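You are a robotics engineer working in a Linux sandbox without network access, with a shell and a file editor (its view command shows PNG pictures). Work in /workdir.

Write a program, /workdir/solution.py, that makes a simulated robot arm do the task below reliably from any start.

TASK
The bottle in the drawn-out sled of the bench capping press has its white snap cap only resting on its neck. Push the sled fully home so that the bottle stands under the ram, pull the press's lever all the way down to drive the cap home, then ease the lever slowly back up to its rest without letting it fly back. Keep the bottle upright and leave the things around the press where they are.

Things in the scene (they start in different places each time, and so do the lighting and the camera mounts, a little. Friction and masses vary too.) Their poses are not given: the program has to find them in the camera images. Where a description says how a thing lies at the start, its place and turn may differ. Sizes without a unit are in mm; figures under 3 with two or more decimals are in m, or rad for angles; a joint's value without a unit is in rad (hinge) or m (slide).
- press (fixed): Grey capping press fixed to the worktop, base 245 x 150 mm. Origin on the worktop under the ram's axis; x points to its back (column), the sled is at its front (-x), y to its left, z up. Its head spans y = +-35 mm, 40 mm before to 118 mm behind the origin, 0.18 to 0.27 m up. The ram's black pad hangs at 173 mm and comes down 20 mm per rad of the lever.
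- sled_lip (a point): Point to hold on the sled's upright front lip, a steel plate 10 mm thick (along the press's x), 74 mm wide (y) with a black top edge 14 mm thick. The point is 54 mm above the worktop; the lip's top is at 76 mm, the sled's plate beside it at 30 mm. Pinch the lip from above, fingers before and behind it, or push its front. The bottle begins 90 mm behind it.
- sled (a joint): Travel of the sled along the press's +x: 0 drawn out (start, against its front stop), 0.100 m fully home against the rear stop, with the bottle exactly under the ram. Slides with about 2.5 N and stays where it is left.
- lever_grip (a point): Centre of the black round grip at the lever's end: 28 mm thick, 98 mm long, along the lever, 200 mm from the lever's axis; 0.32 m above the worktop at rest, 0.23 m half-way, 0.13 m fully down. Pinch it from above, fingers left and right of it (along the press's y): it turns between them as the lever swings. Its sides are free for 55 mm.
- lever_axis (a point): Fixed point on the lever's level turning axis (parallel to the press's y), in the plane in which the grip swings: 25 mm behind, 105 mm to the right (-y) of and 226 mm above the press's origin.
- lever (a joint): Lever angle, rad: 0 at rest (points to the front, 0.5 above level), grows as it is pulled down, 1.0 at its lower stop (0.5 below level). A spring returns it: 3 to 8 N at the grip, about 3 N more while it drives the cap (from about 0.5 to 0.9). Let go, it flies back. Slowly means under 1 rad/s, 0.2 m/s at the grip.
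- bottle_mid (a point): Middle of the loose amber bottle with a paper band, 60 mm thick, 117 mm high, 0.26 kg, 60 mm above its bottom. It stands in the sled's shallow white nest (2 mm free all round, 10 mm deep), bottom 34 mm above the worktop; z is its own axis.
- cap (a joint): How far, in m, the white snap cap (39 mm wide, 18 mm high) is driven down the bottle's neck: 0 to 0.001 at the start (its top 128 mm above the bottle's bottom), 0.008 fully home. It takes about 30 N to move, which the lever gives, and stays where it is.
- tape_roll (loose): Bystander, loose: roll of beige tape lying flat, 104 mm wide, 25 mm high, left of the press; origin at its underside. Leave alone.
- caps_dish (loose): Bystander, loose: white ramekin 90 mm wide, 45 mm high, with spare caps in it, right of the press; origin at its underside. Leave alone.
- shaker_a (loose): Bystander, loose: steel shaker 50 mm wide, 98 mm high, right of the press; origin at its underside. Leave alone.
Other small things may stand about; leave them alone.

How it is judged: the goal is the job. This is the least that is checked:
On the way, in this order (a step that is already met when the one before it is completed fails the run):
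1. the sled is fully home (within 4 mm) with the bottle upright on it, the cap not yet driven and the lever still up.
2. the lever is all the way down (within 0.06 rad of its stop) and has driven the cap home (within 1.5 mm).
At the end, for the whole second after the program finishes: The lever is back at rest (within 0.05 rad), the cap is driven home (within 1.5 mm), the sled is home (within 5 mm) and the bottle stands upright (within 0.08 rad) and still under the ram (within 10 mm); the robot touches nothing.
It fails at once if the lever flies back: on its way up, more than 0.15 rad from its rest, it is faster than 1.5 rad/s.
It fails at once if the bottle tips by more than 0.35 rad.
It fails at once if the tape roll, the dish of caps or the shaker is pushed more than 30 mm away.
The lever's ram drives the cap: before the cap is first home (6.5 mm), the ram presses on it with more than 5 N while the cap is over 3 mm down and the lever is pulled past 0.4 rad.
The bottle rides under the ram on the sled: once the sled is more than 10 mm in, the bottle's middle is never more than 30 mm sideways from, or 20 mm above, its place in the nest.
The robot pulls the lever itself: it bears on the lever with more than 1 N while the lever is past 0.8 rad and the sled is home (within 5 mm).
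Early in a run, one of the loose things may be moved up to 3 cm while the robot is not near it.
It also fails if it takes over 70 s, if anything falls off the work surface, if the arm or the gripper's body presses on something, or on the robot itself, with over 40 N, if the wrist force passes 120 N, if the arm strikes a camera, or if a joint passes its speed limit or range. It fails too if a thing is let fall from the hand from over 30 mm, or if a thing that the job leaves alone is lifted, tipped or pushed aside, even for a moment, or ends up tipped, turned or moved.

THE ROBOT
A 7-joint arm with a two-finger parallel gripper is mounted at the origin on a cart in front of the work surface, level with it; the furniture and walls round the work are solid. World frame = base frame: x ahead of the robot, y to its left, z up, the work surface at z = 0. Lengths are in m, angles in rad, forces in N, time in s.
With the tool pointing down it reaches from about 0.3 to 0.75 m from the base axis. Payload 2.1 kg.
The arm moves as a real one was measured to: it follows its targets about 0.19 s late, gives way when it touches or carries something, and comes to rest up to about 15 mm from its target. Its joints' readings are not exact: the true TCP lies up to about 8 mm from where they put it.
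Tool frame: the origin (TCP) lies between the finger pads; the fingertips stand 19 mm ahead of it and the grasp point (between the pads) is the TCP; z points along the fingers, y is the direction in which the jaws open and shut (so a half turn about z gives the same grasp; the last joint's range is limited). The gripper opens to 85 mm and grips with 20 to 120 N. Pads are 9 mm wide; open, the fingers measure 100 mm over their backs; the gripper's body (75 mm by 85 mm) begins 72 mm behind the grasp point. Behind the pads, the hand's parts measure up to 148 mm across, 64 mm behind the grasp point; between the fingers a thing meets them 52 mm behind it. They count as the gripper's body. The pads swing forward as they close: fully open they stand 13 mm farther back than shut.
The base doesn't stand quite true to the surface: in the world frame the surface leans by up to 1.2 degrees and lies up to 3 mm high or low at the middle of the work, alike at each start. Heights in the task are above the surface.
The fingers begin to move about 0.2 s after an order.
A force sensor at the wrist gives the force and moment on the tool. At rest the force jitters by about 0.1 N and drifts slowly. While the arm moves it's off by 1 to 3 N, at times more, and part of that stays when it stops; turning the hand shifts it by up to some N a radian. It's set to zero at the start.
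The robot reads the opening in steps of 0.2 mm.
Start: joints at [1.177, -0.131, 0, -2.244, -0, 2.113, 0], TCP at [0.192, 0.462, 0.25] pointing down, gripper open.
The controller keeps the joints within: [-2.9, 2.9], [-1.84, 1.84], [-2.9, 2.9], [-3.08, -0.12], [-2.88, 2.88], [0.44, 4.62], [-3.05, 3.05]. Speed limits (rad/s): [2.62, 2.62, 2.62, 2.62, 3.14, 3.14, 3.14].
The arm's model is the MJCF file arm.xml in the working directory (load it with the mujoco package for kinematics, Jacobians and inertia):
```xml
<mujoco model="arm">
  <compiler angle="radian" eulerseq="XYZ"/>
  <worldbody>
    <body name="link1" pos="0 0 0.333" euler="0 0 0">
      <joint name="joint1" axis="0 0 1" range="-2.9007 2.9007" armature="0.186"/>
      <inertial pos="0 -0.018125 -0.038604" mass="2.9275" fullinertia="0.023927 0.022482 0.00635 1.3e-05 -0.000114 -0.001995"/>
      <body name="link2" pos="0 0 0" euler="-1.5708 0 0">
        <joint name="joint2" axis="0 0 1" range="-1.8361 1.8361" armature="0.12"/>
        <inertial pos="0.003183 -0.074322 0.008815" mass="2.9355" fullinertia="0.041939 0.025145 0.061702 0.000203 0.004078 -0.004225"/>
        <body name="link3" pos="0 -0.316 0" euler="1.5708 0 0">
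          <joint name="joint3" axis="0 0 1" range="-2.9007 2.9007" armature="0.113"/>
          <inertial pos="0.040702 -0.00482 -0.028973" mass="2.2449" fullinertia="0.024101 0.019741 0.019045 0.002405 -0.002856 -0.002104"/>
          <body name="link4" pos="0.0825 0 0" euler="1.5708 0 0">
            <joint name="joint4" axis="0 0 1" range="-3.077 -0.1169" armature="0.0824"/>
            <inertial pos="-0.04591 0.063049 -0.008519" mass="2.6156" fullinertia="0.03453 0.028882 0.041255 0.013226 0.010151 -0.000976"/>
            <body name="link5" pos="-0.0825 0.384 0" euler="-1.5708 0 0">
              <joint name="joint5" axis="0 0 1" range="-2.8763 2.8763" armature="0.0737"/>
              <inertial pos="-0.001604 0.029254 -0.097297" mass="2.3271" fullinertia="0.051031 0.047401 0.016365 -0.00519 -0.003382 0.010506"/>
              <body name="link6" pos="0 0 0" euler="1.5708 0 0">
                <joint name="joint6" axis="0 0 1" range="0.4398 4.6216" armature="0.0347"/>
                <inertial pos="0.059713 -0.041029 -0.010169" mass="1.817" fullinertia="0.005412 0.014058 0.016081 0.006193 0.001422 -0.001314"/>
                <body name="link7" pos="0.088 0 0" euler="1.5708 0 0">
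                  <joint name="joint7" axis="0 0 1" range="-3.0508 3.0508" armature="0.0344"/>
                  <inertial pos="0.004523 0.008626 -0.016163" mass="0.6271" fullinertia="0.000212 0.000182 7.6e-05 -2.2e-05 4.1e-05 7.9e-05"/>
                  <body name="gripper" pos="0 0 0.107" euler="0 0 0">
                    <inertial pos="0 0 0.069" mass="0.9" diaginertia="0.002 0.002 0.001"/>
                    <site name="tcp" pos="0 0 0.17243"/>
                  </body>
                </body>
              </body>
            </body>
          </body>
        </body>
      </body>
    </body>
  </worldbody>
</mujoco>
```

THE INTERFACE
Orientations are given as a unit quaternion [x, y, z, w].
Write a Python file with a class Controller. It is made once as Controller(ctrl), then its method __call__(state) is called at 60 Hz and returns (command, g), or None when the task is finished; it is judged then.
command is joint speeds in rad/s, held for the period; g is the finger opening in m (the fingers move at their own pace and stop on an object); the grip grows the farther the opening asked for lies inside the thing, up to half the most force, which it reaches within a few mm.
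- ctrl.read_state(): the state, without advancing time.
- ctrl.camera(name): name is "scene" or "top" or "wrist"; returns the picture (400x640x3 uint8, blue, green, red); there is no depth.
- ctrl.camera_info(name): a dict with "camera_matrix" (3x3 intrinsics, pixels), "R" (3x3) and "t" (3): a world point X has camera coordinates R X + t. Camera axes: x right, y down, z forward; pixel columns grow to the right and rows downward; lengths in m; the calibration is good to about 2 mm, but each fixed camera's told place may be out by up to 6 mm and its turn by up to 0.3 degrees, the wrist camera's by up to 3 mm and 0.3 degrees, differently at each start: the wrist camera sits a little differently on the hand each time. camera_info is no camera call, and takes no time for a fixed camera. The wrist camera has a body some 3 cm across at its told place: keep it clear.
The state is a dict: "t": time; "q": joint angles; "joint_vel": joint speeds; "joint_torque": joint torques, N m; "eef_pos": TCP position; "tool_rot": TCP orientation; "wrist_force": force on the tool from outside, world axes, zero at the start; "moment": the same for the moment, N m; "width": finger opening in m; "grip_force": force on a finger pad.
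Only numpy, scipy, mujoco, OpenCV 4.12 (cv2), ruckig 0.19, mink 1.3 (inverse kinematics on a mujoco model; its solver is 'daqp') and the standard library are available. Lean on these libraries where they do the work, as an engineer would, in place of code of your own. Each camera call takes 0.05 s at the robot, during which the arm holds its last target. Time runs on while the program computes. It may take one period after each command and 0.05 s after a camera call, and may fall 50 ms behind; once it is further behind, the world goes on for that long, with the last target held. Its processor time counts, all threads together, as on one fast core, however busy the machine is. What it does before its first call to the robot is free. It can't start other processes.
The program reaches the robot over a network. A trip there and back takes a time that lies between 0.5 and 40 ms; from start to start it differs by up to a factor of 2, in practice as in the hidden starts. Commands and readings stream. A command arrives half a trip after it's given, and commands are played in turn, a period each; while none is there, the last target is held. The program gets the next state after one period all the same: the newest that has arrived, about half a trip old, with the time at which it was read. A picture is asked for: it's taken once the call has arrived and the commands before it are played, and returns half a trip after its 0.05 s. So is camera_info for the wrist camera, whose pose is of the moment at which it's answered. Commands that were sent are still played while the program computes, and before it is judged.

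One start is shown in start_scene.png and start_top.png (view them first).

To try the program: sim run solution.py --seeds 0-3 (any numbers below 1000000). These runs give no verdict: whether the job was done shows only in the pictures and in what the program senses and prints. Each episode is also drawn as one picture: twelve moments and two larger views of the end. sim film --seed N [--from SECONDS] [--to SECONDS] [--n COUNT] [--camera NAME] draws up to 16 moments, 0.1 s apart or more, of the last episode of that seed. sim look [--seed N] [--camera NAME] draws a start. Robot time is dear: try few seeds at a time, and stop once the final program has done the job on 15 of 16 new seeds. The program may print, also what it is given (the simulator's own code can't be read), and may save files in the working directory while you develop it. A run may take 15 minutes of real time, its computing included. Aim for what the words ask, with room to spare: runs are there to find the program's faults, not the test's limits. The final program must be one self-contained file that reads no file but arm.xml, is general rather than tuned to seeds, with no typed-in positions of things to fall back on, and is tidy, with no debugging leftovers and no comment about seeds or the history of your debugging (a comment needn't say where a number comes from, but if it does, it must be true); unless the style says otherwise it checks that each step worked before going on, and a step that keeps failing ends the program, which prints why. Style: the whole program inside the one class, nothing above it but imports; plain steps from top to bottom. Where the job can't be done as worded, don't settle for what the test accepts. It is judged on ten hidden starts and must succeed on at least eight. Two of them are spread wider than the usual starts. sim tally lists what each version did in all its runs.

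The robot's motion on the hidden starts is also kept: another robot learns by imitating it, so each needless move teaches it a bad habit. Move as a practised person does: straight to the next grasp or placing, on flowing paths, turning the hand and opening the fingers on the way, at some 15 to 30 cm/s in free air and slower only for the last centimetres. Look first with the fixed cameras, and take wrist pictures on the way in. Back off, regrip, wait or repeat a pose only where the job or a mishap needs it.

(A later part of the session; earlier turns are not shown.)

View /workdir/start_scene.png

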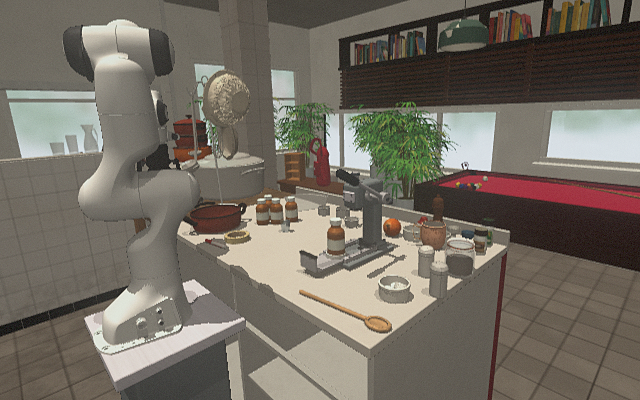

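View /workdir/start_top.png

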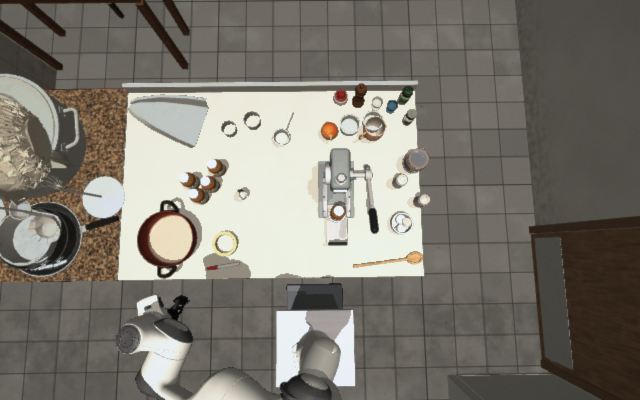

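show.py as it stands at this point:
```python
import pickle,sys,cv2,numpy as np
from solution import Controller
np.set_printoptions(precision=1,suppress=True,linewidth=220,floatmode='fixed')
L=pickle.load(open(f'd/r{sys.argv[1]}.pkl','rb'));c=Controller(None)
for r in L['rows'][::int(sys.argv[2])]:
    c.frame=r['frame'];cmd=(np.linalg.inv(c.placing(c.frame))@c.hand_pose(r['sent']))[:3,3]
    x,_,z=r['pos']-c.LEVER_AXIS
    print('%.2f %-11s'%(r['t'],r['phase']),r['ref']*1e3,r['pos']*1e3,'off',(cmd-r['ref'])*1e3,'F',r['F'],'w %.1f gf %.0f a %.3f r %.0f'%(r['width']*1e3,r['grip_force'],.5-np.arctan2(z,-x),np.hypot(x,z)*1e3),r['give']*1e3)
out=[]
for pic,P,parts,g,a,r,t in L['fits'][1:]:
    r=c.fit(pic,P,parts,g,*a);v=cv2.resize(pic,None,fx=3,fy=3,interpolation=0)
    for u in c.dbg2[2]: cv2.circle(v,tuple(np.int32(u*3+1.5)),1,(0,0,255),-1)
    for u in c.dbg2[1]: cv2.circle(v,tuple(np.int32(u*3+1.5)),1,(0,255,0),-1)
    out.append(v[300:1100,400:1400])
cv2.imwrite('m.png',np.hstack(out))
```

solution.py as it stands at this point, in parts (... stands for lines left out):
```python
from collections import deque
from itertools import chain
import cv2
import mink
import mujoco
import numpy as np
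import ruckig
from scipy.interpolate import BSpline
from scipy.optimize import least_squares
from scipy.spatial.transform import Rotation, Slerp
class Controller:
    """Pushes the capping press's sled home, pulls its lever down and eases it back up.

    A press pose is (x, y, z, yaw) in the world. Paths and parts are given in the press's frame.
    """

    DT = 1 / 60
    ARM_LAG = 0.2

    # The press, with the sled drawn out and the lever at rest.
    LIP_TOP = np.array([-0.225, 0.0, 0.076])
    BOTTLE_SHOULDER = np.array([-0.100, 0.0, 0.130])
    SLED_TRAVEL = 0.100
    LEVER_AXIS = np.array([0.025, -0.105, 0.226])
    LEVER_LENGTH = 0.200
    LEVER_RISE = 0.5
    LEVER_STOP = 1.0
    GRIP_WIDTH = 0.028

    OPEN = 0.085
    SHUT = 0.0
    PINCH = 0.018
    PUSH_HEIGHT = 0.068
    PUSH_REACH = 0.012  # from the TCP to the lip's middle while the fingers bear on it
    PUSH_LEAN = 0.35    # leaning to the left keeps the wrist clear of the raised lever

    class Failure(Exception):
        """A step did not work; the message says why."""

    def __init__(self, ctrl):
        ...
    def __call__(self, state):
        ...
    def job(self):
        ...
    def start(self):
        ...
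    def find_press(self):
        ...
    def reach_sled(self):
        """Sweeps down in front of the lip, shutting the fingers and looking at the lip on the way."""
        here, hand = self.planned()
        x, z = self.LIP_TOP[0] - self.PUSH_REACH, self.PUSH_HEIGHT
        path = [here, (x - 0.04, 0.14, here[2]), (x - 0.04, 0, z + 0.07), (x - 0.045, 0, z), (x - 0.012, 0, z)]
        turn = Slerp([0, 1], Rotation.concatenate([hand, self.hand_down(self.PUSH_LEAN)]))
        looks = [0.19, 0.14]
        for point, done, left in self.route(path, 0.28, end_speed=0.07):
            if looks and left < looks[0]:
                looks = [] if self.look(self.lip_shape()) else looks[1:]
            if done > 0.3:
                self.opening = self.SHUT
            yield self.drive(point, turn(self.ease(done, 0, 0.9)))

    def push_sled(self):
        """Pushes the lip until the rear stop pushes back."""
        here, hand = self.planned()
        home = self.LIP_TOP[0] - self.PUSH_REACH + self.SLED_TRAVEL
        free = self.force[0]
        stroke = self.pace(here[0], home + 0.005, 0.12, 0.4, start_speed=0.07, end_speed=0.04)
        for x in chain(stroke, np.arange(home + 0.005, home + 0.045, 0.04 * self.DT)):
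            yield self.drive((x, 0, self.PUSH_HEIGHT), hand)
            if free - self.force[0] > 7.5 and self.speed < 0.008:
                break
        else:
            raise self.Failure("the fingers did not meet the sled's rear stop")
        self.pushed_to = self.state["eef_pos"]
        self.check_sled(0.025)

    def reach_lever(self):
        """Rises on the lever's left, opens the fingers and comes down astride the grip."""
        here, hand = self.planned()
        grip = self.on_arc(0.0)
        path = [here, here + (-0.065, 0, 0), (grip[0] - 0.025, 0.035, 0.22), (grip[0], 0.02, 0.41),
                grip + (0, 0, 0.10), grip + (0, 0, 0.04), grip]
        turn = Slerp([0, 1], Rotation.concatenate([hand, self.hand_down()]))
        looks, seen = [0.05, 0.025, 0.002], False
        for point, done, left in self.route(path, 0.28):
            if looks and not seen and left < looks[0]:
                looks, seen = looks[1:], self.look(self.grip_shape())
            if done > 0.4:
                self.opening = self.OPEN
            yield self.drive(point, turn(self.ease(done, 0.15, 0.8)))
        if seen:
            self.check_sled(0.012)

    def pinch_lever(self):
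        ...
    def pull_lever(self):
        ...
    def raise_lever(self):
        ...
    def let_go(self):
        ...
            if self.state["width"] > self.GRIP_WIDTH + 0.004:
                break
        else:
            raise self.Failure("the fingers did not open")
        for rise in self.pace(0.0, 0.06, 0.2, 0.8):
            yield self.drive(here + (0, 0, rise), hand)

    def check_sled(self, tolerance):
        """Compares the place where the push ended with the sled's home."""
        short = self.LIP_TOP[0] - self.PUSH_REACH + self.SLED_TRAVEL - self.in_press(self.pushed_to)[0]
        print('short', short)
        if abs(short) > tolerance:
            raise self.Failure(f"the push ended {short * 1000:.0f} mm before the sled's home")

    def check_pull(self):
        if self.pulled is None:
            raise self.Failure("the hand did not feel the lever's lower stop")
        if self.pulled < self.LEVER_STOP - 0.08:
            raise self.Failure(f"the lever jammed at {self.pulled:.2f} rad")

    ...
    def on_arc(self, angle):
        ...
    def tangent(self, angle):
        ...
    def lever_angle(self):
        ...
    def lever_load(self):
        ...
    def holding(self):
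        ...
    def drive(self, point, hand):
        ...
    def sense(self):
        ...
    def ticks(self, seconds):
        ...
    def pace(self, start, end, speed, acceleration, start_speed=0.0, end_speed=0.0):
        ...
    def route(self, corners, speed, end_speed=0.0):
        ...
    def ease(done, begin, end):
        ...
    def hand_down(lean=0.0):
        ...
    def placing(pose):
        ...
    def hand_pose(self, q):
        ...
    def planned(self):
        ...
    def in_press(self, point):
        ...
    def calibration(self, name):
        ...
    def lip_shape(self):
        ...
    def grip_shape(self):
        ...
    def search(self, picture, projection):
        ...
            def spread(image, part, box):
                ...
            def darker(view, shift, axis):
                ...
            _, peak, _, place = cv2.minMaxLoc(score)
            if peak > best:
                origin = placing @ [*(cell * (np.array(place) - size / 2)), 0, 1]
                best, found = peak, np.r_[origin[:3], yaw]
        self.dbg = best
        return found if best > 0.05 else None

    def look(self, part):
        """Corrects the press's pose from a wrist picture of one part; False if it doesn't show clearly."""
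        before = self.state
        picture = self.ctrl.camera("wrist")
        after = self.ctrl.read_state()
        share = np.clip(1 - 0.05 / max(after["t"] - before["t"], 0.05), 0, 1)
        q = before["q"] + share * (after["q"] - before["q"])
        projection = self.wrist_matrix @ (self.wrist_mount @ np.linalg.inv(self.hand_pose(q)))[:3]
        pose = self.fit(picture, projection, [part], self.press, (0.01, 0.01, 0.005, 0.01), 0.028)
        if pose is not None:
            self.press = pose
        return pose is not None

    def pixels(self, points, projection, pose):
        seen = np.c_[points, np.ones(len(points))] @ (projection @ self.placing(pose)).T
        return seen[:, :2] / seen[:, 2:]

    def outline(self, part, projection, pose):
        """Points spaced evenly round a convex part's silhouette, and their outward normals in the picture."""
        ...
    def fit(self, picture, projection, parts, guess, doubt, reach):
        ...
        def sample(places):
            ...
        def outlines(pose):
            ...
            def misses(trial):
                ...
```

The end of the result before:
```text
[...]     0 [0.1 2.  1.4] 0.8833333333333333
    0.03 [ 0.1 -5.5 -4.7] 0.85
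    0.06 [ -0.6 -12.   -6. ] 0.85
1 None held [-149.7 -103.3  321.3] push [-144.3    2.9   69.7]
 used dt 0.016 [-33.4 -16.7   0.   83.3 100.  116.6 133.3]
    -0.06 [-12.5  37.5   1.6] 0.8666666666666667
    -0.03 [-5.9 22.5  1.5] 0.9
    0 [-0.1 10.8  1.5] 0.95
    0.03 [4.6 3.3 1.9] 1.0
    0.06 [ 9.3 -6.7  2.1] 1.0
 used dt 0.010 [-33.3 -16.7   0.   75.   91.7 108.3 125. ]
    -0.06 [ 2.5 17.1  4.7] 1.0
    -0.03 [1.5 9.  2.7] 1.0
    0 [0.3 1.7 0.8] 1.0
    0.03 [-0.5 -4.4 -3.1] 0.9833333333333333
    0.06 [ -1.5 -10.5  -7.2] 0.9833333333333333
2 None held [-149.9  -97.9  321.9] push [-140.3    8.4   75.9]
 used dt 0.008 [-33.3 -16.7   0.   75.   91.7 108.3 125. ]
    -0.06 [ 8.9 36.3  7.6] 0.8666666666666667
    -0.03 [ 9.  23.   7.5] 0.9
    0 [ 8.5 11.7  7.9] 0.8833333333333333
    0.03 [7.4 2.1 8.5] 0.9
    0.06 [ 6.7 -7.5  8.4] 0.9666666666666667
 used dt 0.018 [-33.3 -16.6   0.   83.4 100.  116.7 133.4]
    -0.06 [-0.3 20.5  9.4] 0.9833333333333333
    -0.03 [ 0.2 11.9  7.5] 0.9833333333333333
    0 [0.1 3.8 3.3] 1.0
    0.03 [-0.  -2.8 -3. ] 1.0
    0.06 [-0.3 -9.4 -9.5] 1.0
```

```bash
cd /workdir; cat > diag.txt <<'E'

class Controller(Controller):
    def look(s,part):
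        b=s.state; t0=b['t']; pic=s.ctrl.camera('wrist'); a=s.ctrl.read_state()
        s.log.setdefault('looks',[]).append((t0,a['t'],a['q'],pic,len(part))); print('look',t0,a['t'],b['t'])
        return False
    def job(s):
        s.start(); s.find_press()
        yield from s.reach_sled()
        yield from s.push_sled()
        yield from s.reach_lever()
        for _ in s.ticks(.5): yield s.drive(s.on_arc(0)+(0,0,0),s.hand_down())
        s.look(s.grip_shape())
        yield from s.pinch_lever()
        for _ in s.ticks(.3): yield s.drive(s.on_arc(0),s.hand_down())
E
cat solution.py wrap.txt diag.txt > dev.py; sim run dev.py --seeds 19
cat > t6.py <<'E'
import pickle,sys,numpy as np
from solution import Controller
np.set_printoptions(precision=1,suppress=True,linewidth=200)
d=pickle.load(open('d/p0.pkl','rb'))
class C:
    def camera_info(s,n): return d[n][1]
c=Controller(C());c.state=d['st'];c.start()
L=pickle.load(open(f'd/r{sys.argv[1]}.pkl','rb'));R=L['rows'];T=np.array([r['t'] for r in R]);Q=np.array([r['q'] for r in R])
PP=lambda t:c.wrist_matrix@(c.wrist_mount@np.linalg.inv(c.hand_pose(np.array([np.interp(t,T,x) for x in Q.T]))))[:3]
c.press=g=R[-1]['frame'];print('held',c.in_press(R[-1]['eef_pos'])*1e3)
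for t,ta,qa,pic,n in L['looks']:
    i=np.searchsorted(T,t);print(n,t,ta-t,(T[i-2:i+5]-t)*1e3)
    for x in(-.06,-.03,0,.03,.06):
        p=c.fit(pic,PP(t+x),[c.lip_shape() if n==8 else c.grip_shape()],g,(.01,.01,.005,.01),.035);print('   ',x,None if p is None else c.in_press(p[:3])*1e3,c.dbg2[0])
E
python t6.py 603_728
```

```text
seed 19: ran (9.35 s, 0.11 s of it while the program computed)
  peaks (forces smoothed over 0.04 s; joint_speed as a share of its limit): {'wrist_N': 15.39, 'joint_speed': 0.49}
  printed:
    fit t=0.00 [ 0.6035  0.2283  0.     -0.2094] -> [ 0.6039  0.2329 -0.     -0.1704] m 0.97 cpu 0.020
    look 1.1833 1.2333 1.1833
    look 1.4 1.4583 1.4
    short -0.0006140429304960504
    look 5.8917 5.9417 5.8917
    look 6.075 6.125 6.075
    look 6.375 6.4333 6.375
    look 7.1 7.15 7.1
    log 603_728 pulled 0 rest 0.006626340388133645
seed 19 drawn, picture: /workdir/pics/film_9_19.png
1 run
held [-150.8 -112.7  321.4]
8 1.1833 0.050000000000000044 [-33.3 -16.6   0.   66.7  83.4 100.  116.7]
    -0.06 [ 14.4  25.1 -15.7] 0.95
    -0.03 [ 17.1   6.3 -15.4] 0.95
    0 [ 18.4  -9.  -14.3] 0.9833333333333333
    0.03 [ 18.4 -24.3 -13.5] 0.9833333333333333
    0.06 [ 18.7 -45.  -14.7] 1.0
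8 1.4 0.05830000000000002 [-33.3 -16.7   0.   75.   91.7 108.3 125. ]
    -0.06 [11.9 18.7 -4. ] 0.95
    -0.03 [12.5  4.1 -5.9] 0.95
    0 [12.5 -8.  -7.9] 0.9666666666666667
    0.03 [ 11.3 -21.3  -9.4] 0.95
    0.06 [  9.5 -38.8 -10.8] 0.9333333333333333
192 5.8917 0.04999999999999982 [-33.4 -16.7   0.   66.6  83.3 100.  116.6]
    -0.06 None 0.5333333333333333
    -0.03 None 0.55
    0 None 0.55
    0.03 None 0.43333333333333335
    0.06 None 0.5
192 6.075 0.04999999999999982 [-33.3 -16.7   0.   66.7  83.3 100.  116.7]
    -0.06 [10.5 -5.2  3.2] 1.0
    -0.03 [ 9.  -8.9 -1.5] 0.9833333333333333
    0 [  8.2 -11.6  -6.8] 0.9833333333333333
    0.03 [  7.8 -12.9 -12.1] 0.9833333333333333
    0.06 [  7.5 -14.3 -18. ] 1.0
192 6.375 0.05830000000000002 [-33.3 -16.7   0.   75.   91.7 108.3 125. ]
    -0.06 [  7.4 -10.4   5.4] 1.0
    -0.03 [ 6.8 -9.7  2.7] 1.0
    0 [ 6.2 -9.   0.5] 1.0
    0.03 [ 6.  -8.7 -1.1] 1.0
    0.06 [ 5.8 -8.3 -2.8] 1.0
192 7.1 0.05000000000000071 [-33.3 -16.7   0.   66.7  83.3 100.  116.7]
    -0.06 [ 5.8 -8.9  1.4] 1.0
    -0.03 [ 5.7 -8.8  1.4] 1.0
    0 [ 5.7 -8.9  1.5] 1.0
    0.03 [ 5.8 -8.9  1.4] 1.0
    0.06 [ 5.8 -8.9  1.5] 1.0
```

```bash
cd /workdir; cat >> t6.py <<'E'
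import cv2
out=[];G=g.copy();G[:3]=(c.placing(g)@[.0058,-.0089,.0015,1])[:3]
for t,ta,qa,pic,n in L['looks']:
    v=np.uint8(255*(pic/255)**.7)
    for x,col in((0,(0,0,255)),(-.06,(0,255,0))):
        part=c.lip_shape() if n==8 else c.grip_shape()
        for u in c.pixels(c.outline(part,PP(t+x),G)[0],PP(t+x),G): cv2.circle(v,tuple(np.int32(u+.5)),0,col,-1)
    out.append(cv2.resize(v[50:330,120:440],None,fx=2,fy=2))
    if n>8:
      for x in np.arange(-.12,.02,.02):
        p=c.fit(pic,PP(t+x),[part],G,(.01,.01,.005,.01),.035);print(t,round(x,2),None if p is None else (p-G)[:3]*1e3,c.dbg2[0])
cv2.imwrite('m.png',np.vstack([np.hstack(out[:3]),np.hstack(out[3:])]))
E
python t6.py 603_728 | tail -28 | head -21
```

View /workdir/m.png

```text
5.8917 -0.12 None 0.5
5.8917 -0.1 None 0.48333333333333334
5.8917 -0.08 None 0.5166666666666667
5.8917 -0.06 [  9.7   4.3 -25. ] 0.6
5.8917 -0.04 None 0.5
5.8917 -0.02 None 0.55
5.8917 0.0 None 0.5333333333333333
6.075 -0.12 [ 8.8 12.4 12.7] 1.0
6.075 -0.1 [7.6 8.7 9.4] 1.0
6.075 -0.08 [6.4 5.7 5.6] 0.9833333333333333
6.075 -0.06 [5.2 2.7 1.8] 1.0
6.075 -0.04 [ 3.8  0.4 -1.3] 1.0
6.075 -0.02 [ 2.8 -1.5 -4.9] 0.9833333333333333
6.075 0.0 [ 2.  -3.1 -8.4] 0.9833333333333333
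6.375 -0.12 [ 2.3 -3.1 11.4] 0.9833333333333333
6.375 -0.1 [ 1.9 -2.7  8.6] 1.0
6.375 -0.08 [ 1.6 -2.3  6.2] 0.9833333333333333
6.375 -0.06 [ 1.3 -1.9  3.9] 1.0
6.375 -0.04 [ 1.  -1.3  2. ] 1.0
6.375 -0.02 [ 0.8 -0.8  0.3] 1.0
6.375 0.0 [ 0.4 -0.3 -0.9] 0.9833333333333333
```

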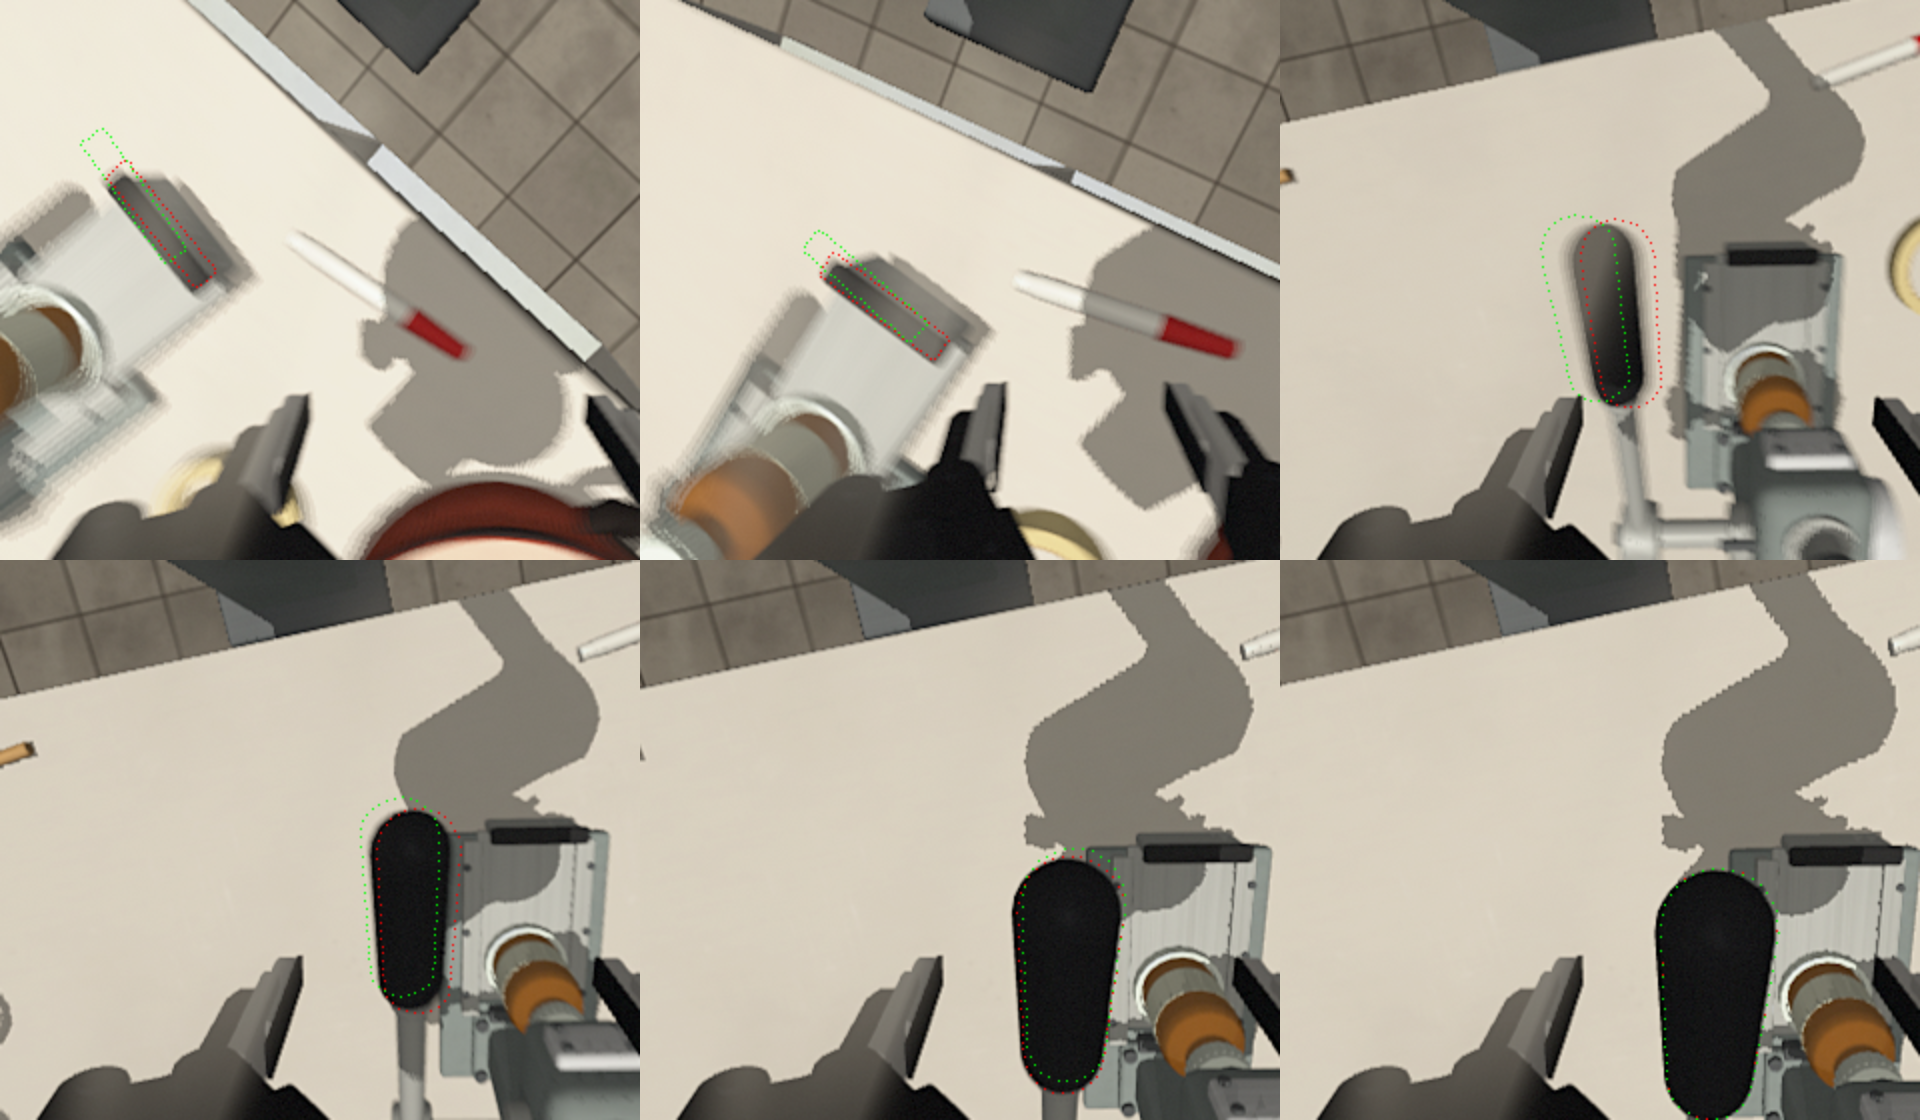

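```bash
cd /workdir; python - <<'E'
s=open('solution.py').read()
def rep(a,b):
    global s
    assert a in s,a
    s=s.replace(a,b)
def between(a,b,new):
    global s
    i=s.index(a);j=s.index(b,i) if b else len(s);s=s[:i]+new+s[j:]
rep('''        looks = [0.19, 0.14]
        for point, done, left in self.route(path, 0.28, end_speed=0.07):
            if looks and left < looks[0]:
                looks = [] if self.look(self.lip_shape()) else looks[1:]
''','''        looks = [0.17, 0.13]
        for point, done, left in self.route(path, 0.28, end_speed=0.07):
            if looks and left < looks[0]:
                # Blur spoils a part's apparent size at this speed, so the height is left as it is.
                looks = [] if self.look(self.lip_shape(), height_doubt=1e-4) else looks[1:]
''')
rep('''        looks, seen = [0.05, 0.025, 0.002], False
        for point, done, left in self.route(path, 0.28):
            if looks and not seen and left < looks[0]:
                looks, seen = looks[1:], self.look(self.grip_shape())
''','''        looks = [0.012, 0.001]
        for point, done, left in self.route(path, 0.28):
            if looks and left < looks[0]:
                looks = [] if self.look(self.grip_shape(), height_doubt=0.005) else looks[1:]
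''')
rep('''        if seen:
            self.check_sled(0.012)
''','')
rep('''        self.pushed_to = self.state["eef_pos"]
        self.check_sled(0.025)
''','''        short = home - self.in_press(self.state["eef_pos"])[0]
        print('short', short)
        if short > 0.02:
            raise self.Failure(f"the sled jammed {short * 1000:.0f} mm short of home")
''')
between('    def check_sled','    def check_pull','')
rep('PUSH_REACH = 0.012','PUSH_REACH = 0.020')
rep('def look(self, part):','def look(self, part, height_doubt):')
between('        share = np.clip(1 - 0.05','    def pixels','''        # The picture shows the middle of its exposure, a little before the camera call began.
        share = 1 - self.PICTURE_AGE / max(after["t"] - before["t"], 0.05)
        q = before["q"] + share * (after["q"] - before["q"])
        projection = self.wrist_matrix @ (self.wrist_mount @ np.linalg.inv(self.hand_pose(q)))[:3]
        pose = self.fit(picture, projection, [part], self.press, (0.01, 0.01, height_doubt, 0.01), 0.028)
        if pose is None or abs(pose[2]) > 0.018:
            return False
        self.press = pose
        return True

''')
rep("    ARM_LAG = 0.2\n","    ARM_LAG = 0.2\n    PICTURE_AGE = 0.065\n")
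open('solution.py','w').write(s)
E
cat > diag.txt <<'E'

class Controller(Controller):
    def snap(s):
        s.log.setdefault('snaps',[]).append((s.ctrl.camera('wrist'),s.ctrl.read_state(),s.ctrl.camera('scene'),s.ctrl.camera_info('scene')))
    def pull_lever(s):
        for _ in s.ticks(.3): yield s.drive(s.on_arc(0),s.hand_down())
        s.snap()
        yield from super().pull_lever()
        for _ in s.ticks(.2): yield s.drive(s.on_arc(s.angle),s.hand_down())
        s.snap()
E
cat solution.py wrap.txt diag.txt > dev.py; sim run dev.py --seeds 19
```

```text
seed 19: ran (14.02 s)
  peaks (forces smoothed over 0.04 s; joint_speed as a share of its limit): {'wrist_N': 33.4, 'joint_speed': 0.5}
  printed:
    fit t=0.00 [ 0.6035  0.2283  0.     -0.2094] -> [ 0.6039  0.2329 -0.     -0.1704] m 0.97 cpu 0.013
    fit t=1.11 [ 0.6039  0.2329 -0.     -0.1704] -> [ 0.6147  0.2317 -0.     -0.1651] m 0.80 cpu 0.015
    short 0.0023728268479262515
    fit t=5.83 [ 0.6147  0.2317 -0.     -0.1651] -> [ 0.6086  0.2214 -0.0042 -0.1677] m 0.93 cpu 0.023
    Done: sled home, lever pulled to its stop and eased back to rest.
    log 603_728 pulled 0.9744877002502021 rest 0.0023391707680851526
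seed 19 drawn, picture: /workdir/pics/film_10_19.png
1 run
```

```bash
cd /workdir; cat > t7.py <<'E'
import pickle,sys,numpy as np,cv2
from solution import Controller
from scipy.optimize import least_squares
np.set_printoptions(precision=1,suppress=True,linewidth=200)
d=pickle.load(open('d/p0.pkl','rb'))
class C:
    def camera_info(s,n): return d[n][1]
c=Controller(C());c.state=d['st'];c.start()
L=pickle.load(open('d/r603_728.pkl','rb'));g=c.press=L['rows'][-1]['frame'];out=[];o2=[]
def rot(P,a):
    p=P-c.LEVER_AXIS;C_,S=np.cos(a),np.sin(a);return c.LEVER_AXIS+np.c_[C_*p[:,0]-S*p[:,2],p[:,1],S*p[:,0]+C_*p[:,2]]
for (pic,st,sc,i),angs in zip(L['snaps'],((0,.03),(.94,1.))):
    P=c.wrist_matrix@(c.wrist_mount@np.linalg.inv(c.hand_pose(st['q'])))[:3];c.state=st;print('angle',c.lever_angle(),c.in_press(st['eef_pos'])*1e3,st['wrist_force'])
    v=np.uint8(255*(pic/255)**.5);Ps=np.array(i['camera_matrix'])@np.c_[i['R'],i['t']];w=cv2.resize(sc,None,fx=10,fy=10,interpolation=cv2.INTER_CUBIC)
    for a,col in zip(angs,((0,0,255),(0,255,0))):
        part=rot(c.grip_shape(),a)
        for u in c.pixels(c.outline(part,P,g)[0],P,g): cv2.circle(v,tuple(np.int32(u+.5)),1,col,-1)
        for u in c.pixels(np.r_[c.outline(part,Ps,g)[0],rot(np.linspace(c.LEVER_AXIS,c.on_arc(0),20),a)],Ps,g): cv2.circle(w,tuple(np.int32(u*10+5)),2,col,-1)
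    out.append(cv2.resize(v[100:400,200:500],None,fx=3,fy=3));u=np.int32(c.pixels(c.on_arc(.5)[None],Ps,g)[0]*10);o2.append(w[u[1]-400:u[1]+400,u[0]-300:u[0]+600])
cv2.imwrite('m.png',np.vstack([np.hstack(out),np.hstack(o2)]))
E
python t7.py; python show.py 603_728 5 2>/dev/null| grep -E "pull|raise" | sed -n 18,45p | cut -c1-150; python t7.py >/dev/null
```

View /workdir/m.png

```text
angle 0.001230784006905905 [-149.5 -102.1  321. ] [ 0.6  1.6 -0.6]
angle 0.9872510087998447 [-152.2 -100.   132.1] [-12.3   3.4  21.3]
8.35 pull_lever  [-172.4 -105.0  193.7] [-174.8 -100.8  231.4] off [-1.5 -4.4 -9.2] F [-3.3  3.7  8.5] w 25.7 gf 59 a 0.473 r 200 [0.0 0.0 0.0]
8.43 pull_lever  [-170.2 -105.0  182.3] [-174.8 -100.7  219.7] off [-1.0 -4.6 -9.5] F [-3.6  4.4  8.3] w 25.7 gf 59 a 0.532 r 200 [0.0 0.0 0.0]
8.52 pull_lever  [-167.3 -105.0  171.0] [-174.3 -100.4  207.7] off [-0.3 -4.8 -9.4] F [-3.2  2.1 10.0] w 25.7 gf 60 a 0.592 r 200 [0.0 0.0 0.0]
8.60 pull_lever  [-163.8 -105.0  159.9] [-173.1 -100.3  196.9] off [ 0.4 -5.0 -9.7] F [-3.9  0.9 11.2] w 25.7 gf 60 a 0.646 r 200 [0.0 0.0 0.0]
8.68 pull_lever  [-159.6 -105.0  149.0] [-171.3 -100.2  186.6] off [  1.2  -5.2 -10.7] F [-4.8  1.2 11.6] w 25.7 gf 61 a 0.698 r 200 [0.0 0.0 0.0]
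8.77 pull_lever  [-155.3 -105.0  139.4] [-169.0 -100.1  176.1] off [  2.0  -5.4 -11.7] F [-5.3  0.6 11.8] w 25.7 gf 61 a 0.752 r 200 [0.0 0.0 0.0]
8.85 pull_lever  [-151.7 -105.0  132.3] [-166.0 -100.1  165.2] off [  3.0  -5.6 -12.2] F [-5.6  0.9 11.5] w 25.7 gf 62 a 0.808 r 200 [0.0 0.0 0.0]
8.93 pull_lever  [-149.2 -105.0  127.7] [-162.3 -100.0  154.4] off [  3.9  -5.6 -12.2] F [-5.2  1.7 11.5] w 25.7 gf 62 a 0.865 r 201 [0.0 0.0 0.0]
9.02 pull_lever  [-147.4 -105.0  124.6] [-158.4 -100.0  144.8] off [  4.6  -5.5 -11.2] F [-4.9  1.9 11.9] w 25.7 gf 63 a 0.917 r 201 [0.0 0.0 0.0]
9.10 pull_lever  [-146.2 -105.0  122.6] [-155.1  -99.9  137.8] off [ 4.7 -5.4 -9.7] F [-5.5  2.0 12.8] w 25.7 gf 64 a 0.956 r 201 [0.0 0.0 0.0]
9.18 pull_lever  [-144.5 -105.0  119.8] [-153.5  -99.9  134.6] off [ 4.8 -5.4 -9.1] F [-9.5  1.1 16.9] w 25.7 gf 64 a 0.973 r 201 [0.0 0.0 0.0]
9.27 pull_lever  [-142.7 -105.0  117.0] [-153.2  -99.9  134.0] off [ 5.3 -5.4 -9.8] F [-11.0   0.6  18.4] w 25.7 gf 64 a 0.977 r 201 [0.0 0.0 0.0]
9.35 pull_lever  [-141.9 -105.0  115.8] [-153.2 -100.0  134.0] off [  6.5  -5.5 -12.1] F [-11.5   0.8  18.7] w 25.7 gf 64 a 0.977 r 201 [0.0 0.0 0.0]
9.43 pull_lever  [-141.9 -105.0  115.8] [-153.0 -100.0  133.7] off [  8.0  -5.6 -14.7] F [-11.4   1.4  19.2] w 25.7 gf 64 a 0.978 r 201 [0.0 0.0 0.0]
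9.52 raise_lever [-141.9 -105.0  115.8] [-152.6 -100.0  132.9] off [  9.4  -5.6 -16.9] F [-11.8   1.6  20.0] w 25.7 gf 65 a 0.983 r 201 [0.0 0.0 0.0]
9.71 raise_lever [-142.2 -105.0  116.3] [-151.9  -99.9  131.7] off [  9.3  -5.6 -16.5] F [-17.9  -0.7  27.3] w 25.7 gf 65 a 0.990 r 200 [0.0 0.0 0.0]
9.79 raise_lever [-143.7 -105.0  118.5] [-151.8  -99.9  131.7] off [  9.4  -5.5 -16.3] F [-18.4  -1.0  27.8] w 25.7 gf 65 a 0.990 r 200 [0.0 0.0 0.0]
9.88 raise_lever [-146.5 -105.0  123.1] [-151.8  -99.9  131.7] off [  9.5  -5.3 -16.1] F [-18.5  -1.0  27.7] w 25.7 gf 65 a 0.990 r 200 [0.0 0.0 0.0]
9.96 raise_lever [-150.6 -105.0  130.2] [-151.9  -99.9  131.9] off [  9.3  -5.1 -15.2] F [-17.4  -0.7  25.2] w 25.7 gf 65 a 0.989 r 200 [0.0 0.0 0.0]
10.04 raise_lever [-155.3 -105.0  139.4] [-152.1  -99.9  132.1] off [  8.2  -4.9 -12.7] F [-15.0   0.0  20.5] w 25.7 gf 65 a 0.987 r 200 [0.0 0.0 0.0]
10.12 raise_lever [-159.7 -105.0  149.3] [-152.6  -99.9  133.3] off [ 5.8 -4.8 -8.6] F [-12.9   0.4  17.0] w 25.7 gf 64 a 0.981 r 200 [0.0 0.0 0.0]
10.21 raise_lever [-163.6 -105.0  159.4] [-154.2 -100.0  136.4] off [ 2.8 -4.9 -3.8] F [-10.8   1.3  12.0] w 25.7 gf 63 a 0.964 r 200 [0.0 0.0 0.0]
10.29 raise_lever [-166.9 -105.0  169.7] [-156.7 -100.0  141.7] off [-0.0 -5.0  0.7] F [-8.2  2.1  6.1] w 25.7 gf 62 a 0.934 r 200 [0.0 0.0 0.0]
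10.38 raise_lever [-169.7 -105.0  180.2] [-160.1 -100.1  149.4] off [-1.8 -5.1  3.8] F [-6.5  2.5  4.6] w 25.7 gf 62 a 0.892 r 200 [0.0 0.0 0.0]
10.46 raise_lever [-171.9 -105.0  190.8] [-164.2 -100.1  160.4] off [-2.0 -5.1  4.7] F [-5.0  2.3  4.2] w 25.7 gf 61 a 0.834 r 200 [0.0 0.0 0.0]
10.54 raise_lever [-173.5 -105.0  201.5] [-168.1 -100.2  173.3] off [-1.3 -5.0  3.4] F [-5.1  2.9  3.4] w 25.7 gf 61 a 0.766 r 200 [0.0 0.0 0.0]
10.62 raise_lever [-174.5 -105.0  212.3] [-171.2 -100.4  186.5] off [-0.4 -4.8  1.2] F [-4.1  3.6  3.2] w 25.7 gf 60 a 0.699 r 200 [0.0 0.0 0.0]
10.71 raise_lever [-175.0 -105.0  223.1] [-173.1 -100.4  198.3] off [ 0.1 -4.7 -0.5] F [-2.8  4.3  3.3] w 25.7 gf 60 a 0.639 r 200 [0.0 0.0 0.0]
```

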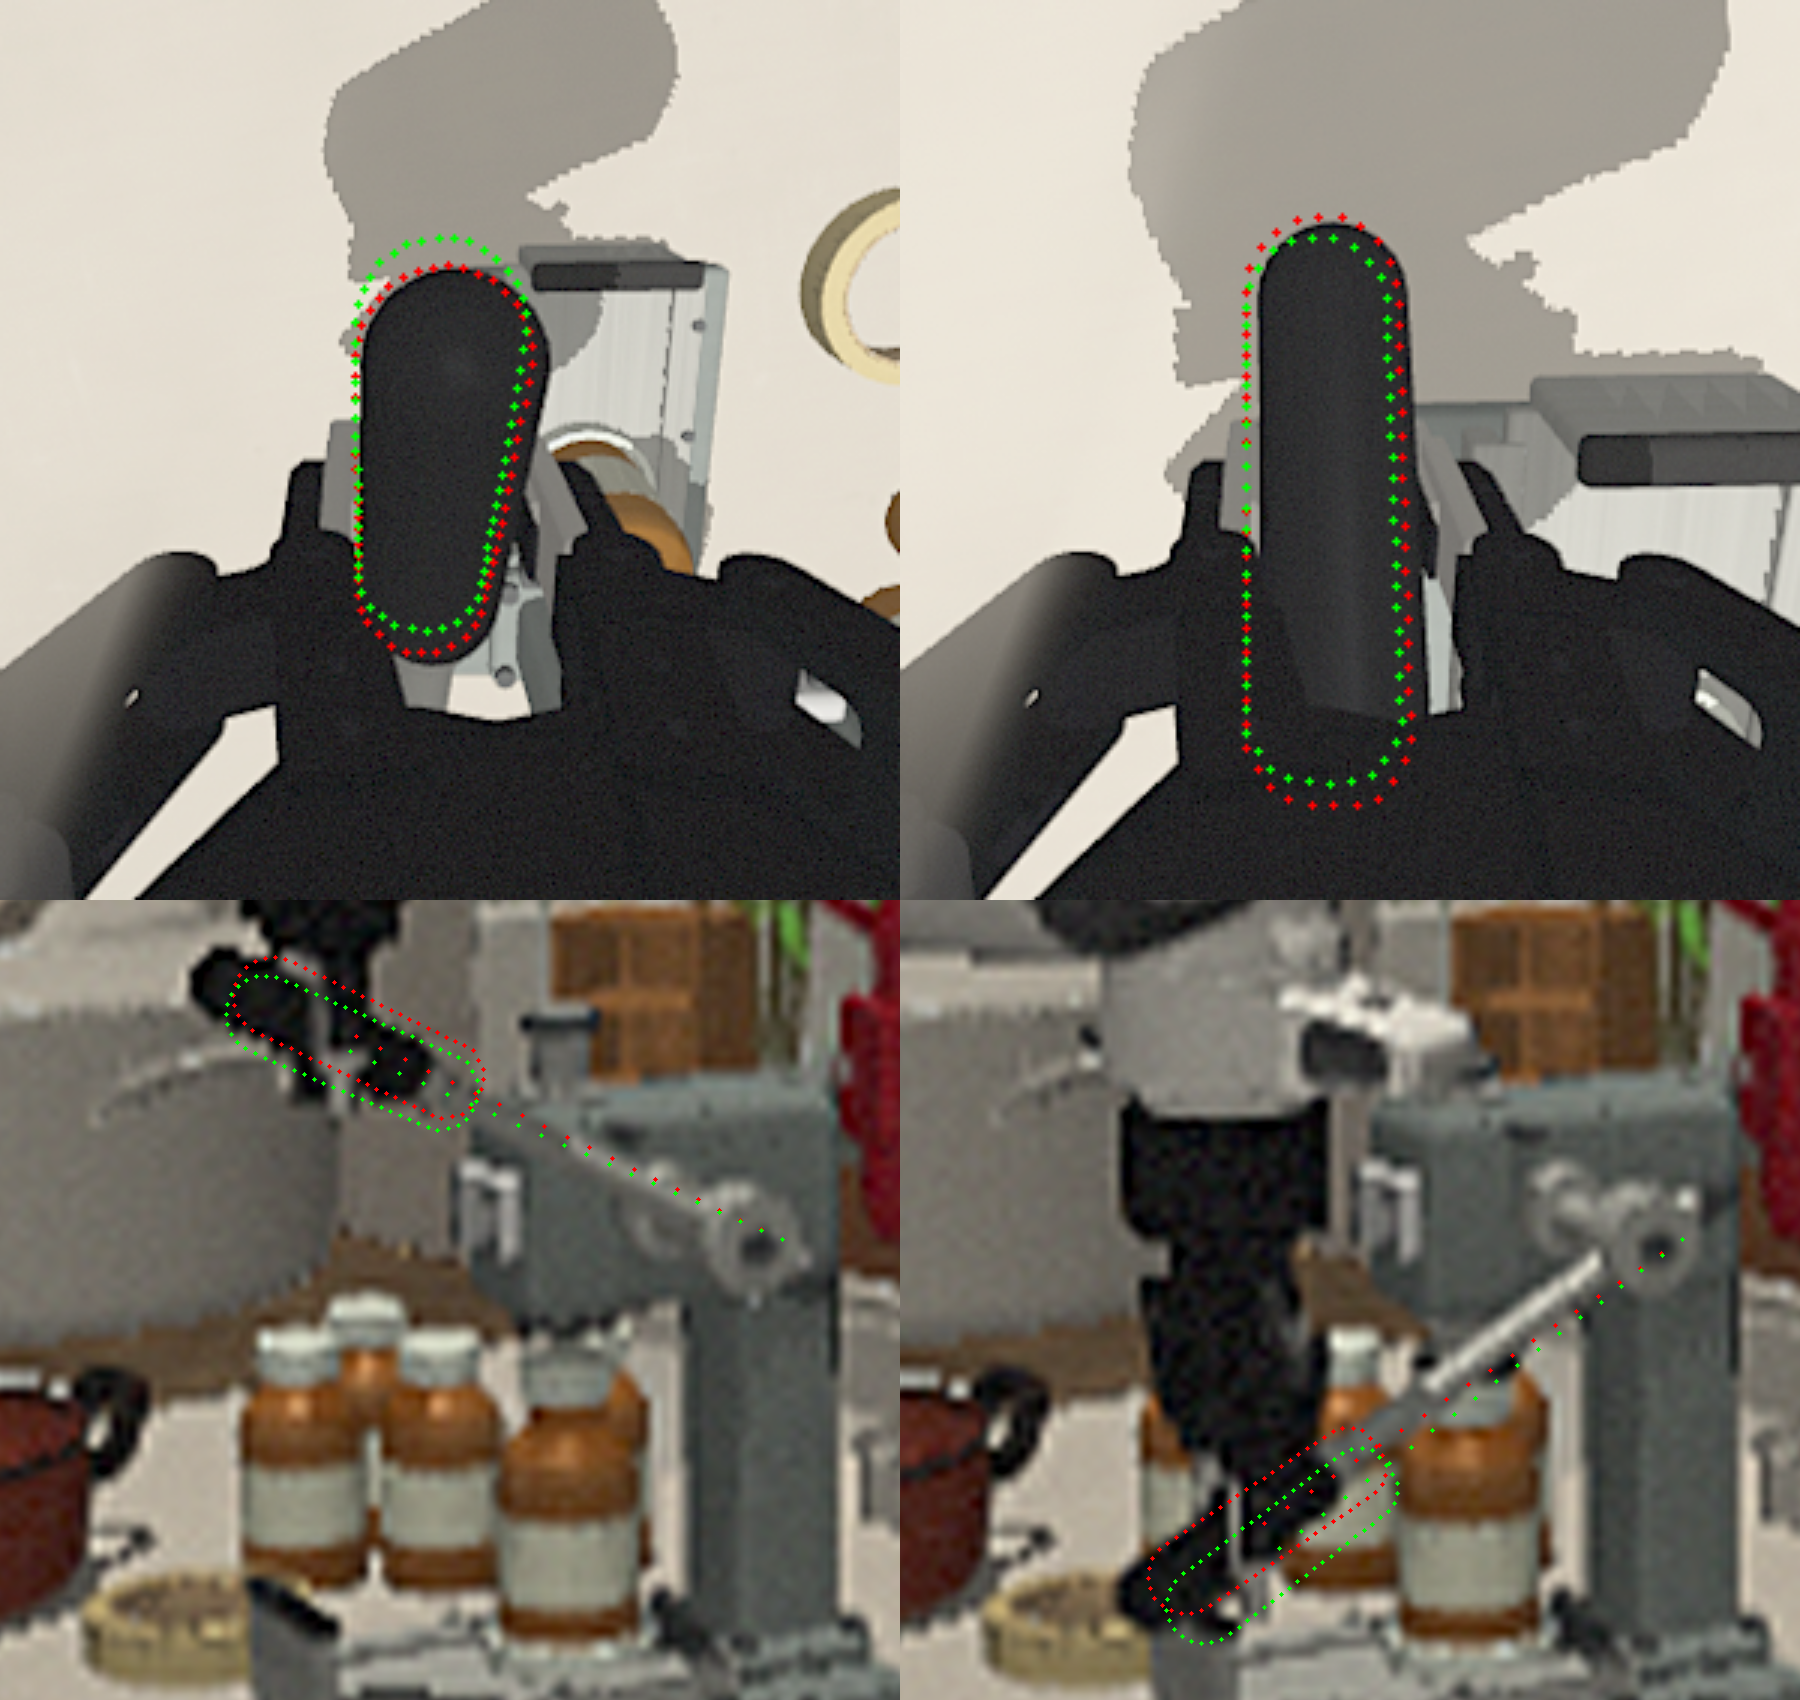

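```bash
cd /workdir; cat >> t7.py <<'E'
np.set_printoptions(precision=1)
for (pic,st,sc,i),angs in zip(L['snaps'],((0,),(.92,.94,.96,.98,1.,1.02))):
    P=c.wrist_matrix@(c.wrist_mount@np.linalg.inv(c.hand_pose(st['q'])))[:3]
    for a in angs:
        p=c.fit(pic,P,[rot(c.grip_shape(),a)],g,(.01,.01,.02,.01),.02);print(a,None if p is None else c.in_press(p[:3])*1e3,c.dbg2[0])
    if a==0: p=c.fit(pic,P,[c.lip_shape()+(.1,0,0)],g,(.01,.01,.02,.01),.02);print('lip',None if p is None else c.in_press(p[:3])*1e3,c.dbg2[0])
    else: p=c.fit(pic,P,[c.lip_shape()+(.1,0,0)],g,(.01,.01,.02,.01),.02);print('lip',None if p is None else c.in_press(p[:3])*1e3,c.dbg2[0])
    # scene camera: grip tip relative to the hub
for (pic,st,sc,i),angs in zip(L['snaps'],((0,),(.94,.97,1.,1.03))):
    Ps=np.array(i['camera_matrix'])@np.c_[i['R'],i['t']]
    for a in angs:
        p=c.fit(sc,Ps,[rot(c.grip_shape(),a)],g+(-.02,0.003,0.003,0),(.02,1e-4,.02,1e-4),.03);print('scene',a,None if p is None else (p-g)[:3]*1e3,c.dbg2[0],c.dbg2[2].mean(0)-c.pixels(c.outline(rot(c.grip_shape(),a),Ps,g)[0],Ps,g).mean(0))
E
python t7.py; python show.py 603_728 5 2>/dev/null| grep -E "raise|let_go" | tail -22 | cut -c1-150
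```

```text
angle 0.001230784006905905 [-149.5 -102.1  321. ] [ 0.6  1.6 -0.6]
angle 0.9872510087998447 [-152.2 -100.   132.1] [-12.3   3.4  21.3]
0 [-1.5  1.1  6.6] 0.7833333333333333
lip [-2.1  0.8  1.9] 0.9666666666666667
0.92 [ 1.6  5.2 -4.2] 0.6
0.94 [ 0.2  4.7 -1. ] 0.6166666666666667
0.96 [-1.5  4.1  2.8] 0.6166666666666667
0.98 [-3.4  3.8  6.5] 0.6333333333333333
1.0 [-5.   3.2  9.7] 0.6166666666666667
1.02 [-7.1  3.  13.4] 0.6333333333333333
lip [-5.1  5.6  2.7] 0.6833333333333333
scene 0 [-17.5   3.    6. ] 0.8833333333333333 [-4.7 -1.2]
scene 0.94 [-15.2   3.   -5.4] 0.85 [-3.9  2.1]
scene 0.97 [-18.1   3.    0.2] 0.7833333333333333 [-4.6  0.8]
scene 1.0 [-20.7   3.    6.3] 0.7666666666666667 [-5.2 -0.7]
scene 1.03 [-23.    3.   12.3] 0.7666666666666667 [-5.8 -2.1]
10.96 raise_lever [-172.8 -105.0  255.5] [-174.7 -100.6  228.0] off [-0.3 -4.7  1.0] F [-0.4  2.8  2.5] w 25.7 gf 59 a 0.490 r 200 [0.0 0.0 0.0]
11.04 raise_lever [-170.9 -105.0  266.1] [-174.3 -100.8  237.9] off [-0.4 -4.6  2.0] F [-0.7  2.2  2.6] w 25.7 gf 59 a 0.440 r 200 [0.0 0.0 0.0]
11.12 raise_lever [-168.5 -105.0  276.7] [-173.2 -100.9  248.5] off [-0.4 -4.5  2.6] F [-0.5  2.0  2.7] w 25.7 gf 59 a 0.387 r 200 [0.0 0.0 0.0]
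11.21 raise_lever [-165.4 -105.0  287.1] [-171.6 -101.0  259.5] off [-0.4 -4.4  2.6] F [0.6 1.7 2.6] w 25.7 gf 59 a 0.331 r 199 [0.0 0.0 0.0]
11.29 raise_lever [-161.9 -105.0  297.3] [-169.2 -101.1  270.7] off [-0.5 -4.3  2.2] F [1.7 1.5 2.5] w 25.7 gf 59 a 0.274 r 199 [0.0 0.0 0.0]
11.38 raise_lever [-157.9 -105.0  307.0] [-166.3 -101.3  281.4] off [-0.6 -4.1  1.8] F [1.8 1.8 1.2] w 25.7 gf 60 a 0.218 r 199 [0.0 0.0 0.0]
11.46 raise_lever [-154.2 -105.0  314.9] [-162.9 -101.4  291.4] off [-0.6 -3.9  1.8] F [3.0 0.8 0.5] w 25.7 gf 60 a 0.165 r 199 [0.0 0.0 0.0]
11.54 raise_lever [-151.5 -105.0  320.1] [-159.1 -101.6  301.3] off [-0.6 -3.8  2.0] F [ 3.8  1.7 -0.1] w 25.7 gf 60 a 0.112 r 199 [0.0 0.0 0.0]
11.62 raise_lever [-149.9 -105.0  322.9] [-155.1 -101.7  310.0] off [-0.5 -3.6  2.1] F [ 4.5  2.0 -0.2] w 25.7 gf 61 a 0.064 r 199 [0.0 0.0 0.0]
11.71 raise_lever [-149.6 -105.0  323.6] [-151.9 -101.8  316.4] off [-0.6 -3.4  2.0] F [ 4.2  2.2 -1.0] w 25.7 gf 61 a 0.027 r 199 [0.0 0.0 0.0]
11.79 let_go      [-149.5 -105.0  323.6] [-149.9 -101.9  320.1] off [-0.6 -3.2  2.0] F [ 4.3  1.6 -0.8] w 25.7 gf 61 a 0.006 r 199 [0.0 0.0 0.0]
11.88 let_go      [-149.5 -105.0  323.6] [-149.5 -102.0  320.8] off [-0.4 -3.1  2.4] F [ 2.6  1.5 -1.1] w 25.7 gf 61 a 0.002 r 199 [0.0 0.0 0.0]
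11.96 let_go      [-149.5 -105.0  323.6] [-149.5 -102.0  320.7] off [-0.1 -3.0  2.8] F [1.6 1.7 0.2] w 25.7 gf 61 a 0.003 r 199 [0.0 0.0 0.0]
12.04 let_go      [-149.5 -105.0  323.7] [-149.8 -102.2  320.6] off [ 0.1 -2.9  3.0] F [ 0.2 -0.1 -0.5] w 36.7 gf 0 a 0.004 r 199 [0.0 0.0 0.0]
12.12 let_go      [-149.5 -105.0  325.3] [-149.9 -102.3  320.6] off [ 0.2 -2.8  3.1] F [ 0.1 -0.1  0.1] w 49.3 gf 0 a 0.004 r 199 [0.0 0.0 0.0]
12.21 let_go      [-149.6 -105.0  331.7] [-149.8 -102.3  320.6] off [ 0.2 -2.8  3.1] F [ 0.2 -0.2  0.0] w 61.6 gf 0 a 0.004 r 199 [0.0 0.0 0.0]
12.29 let_go      [-149.6 -105.0  343.4] [-149.7 -102.2  321.2] off [ 0.1 -2.9  3.1] F [ 0.1 -0.3 -0.6] w 74.1 gf 0 a 0.001 r 199 [0.0 0.0 0.0]
12.38 let_go      [-149.6 -105.0  357.7] [-149.8 -102.2  324.2] off [-0.0 -3.0  3.7] F [-0.2 -0.0 -1.3] w 84.7 gf 0 a -0.012 r 200 [0.0 0.0 0.0]
12.46 let_go      [-149.6 -105.0  371.0] [-149.7 -102.2  331.7] off [-0.3 -3.2  5.3] F [-0.0  0.1 -1.1] w 85.0 gf 0 a -0.044 r 204 [0.0 0.0 0.0]
12.54 let_go      [-149.6 -105.0  379.8] [-149.5 -102.0  343.9] off [-0.6 -3.4  7.1] F [ 1.0 -0.7 -0.6] w 85.0 gf 0 a -0.094 r 211 [0.0 0.0 0.0]
12.62 let_go      [-149.5 -105.0  383.3] [-149.3 -101.9  358.8] off [-0.7 -3.4  7.5] F [ 0.6  0.1 -0.8] w 85.0 gf 0 a -0.151 r 219 [0.0 0.0 0.0]
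12.71 let_go      [-149.5 -105.0  383.6] [-149.5 -102.0  373.0] off [-0.4 -3.2  5.6] F [ 0.2 -0.8  0.4] w 85.0 gf 0 a -0.200 r 228 [0.0 0.0 0.0]
```

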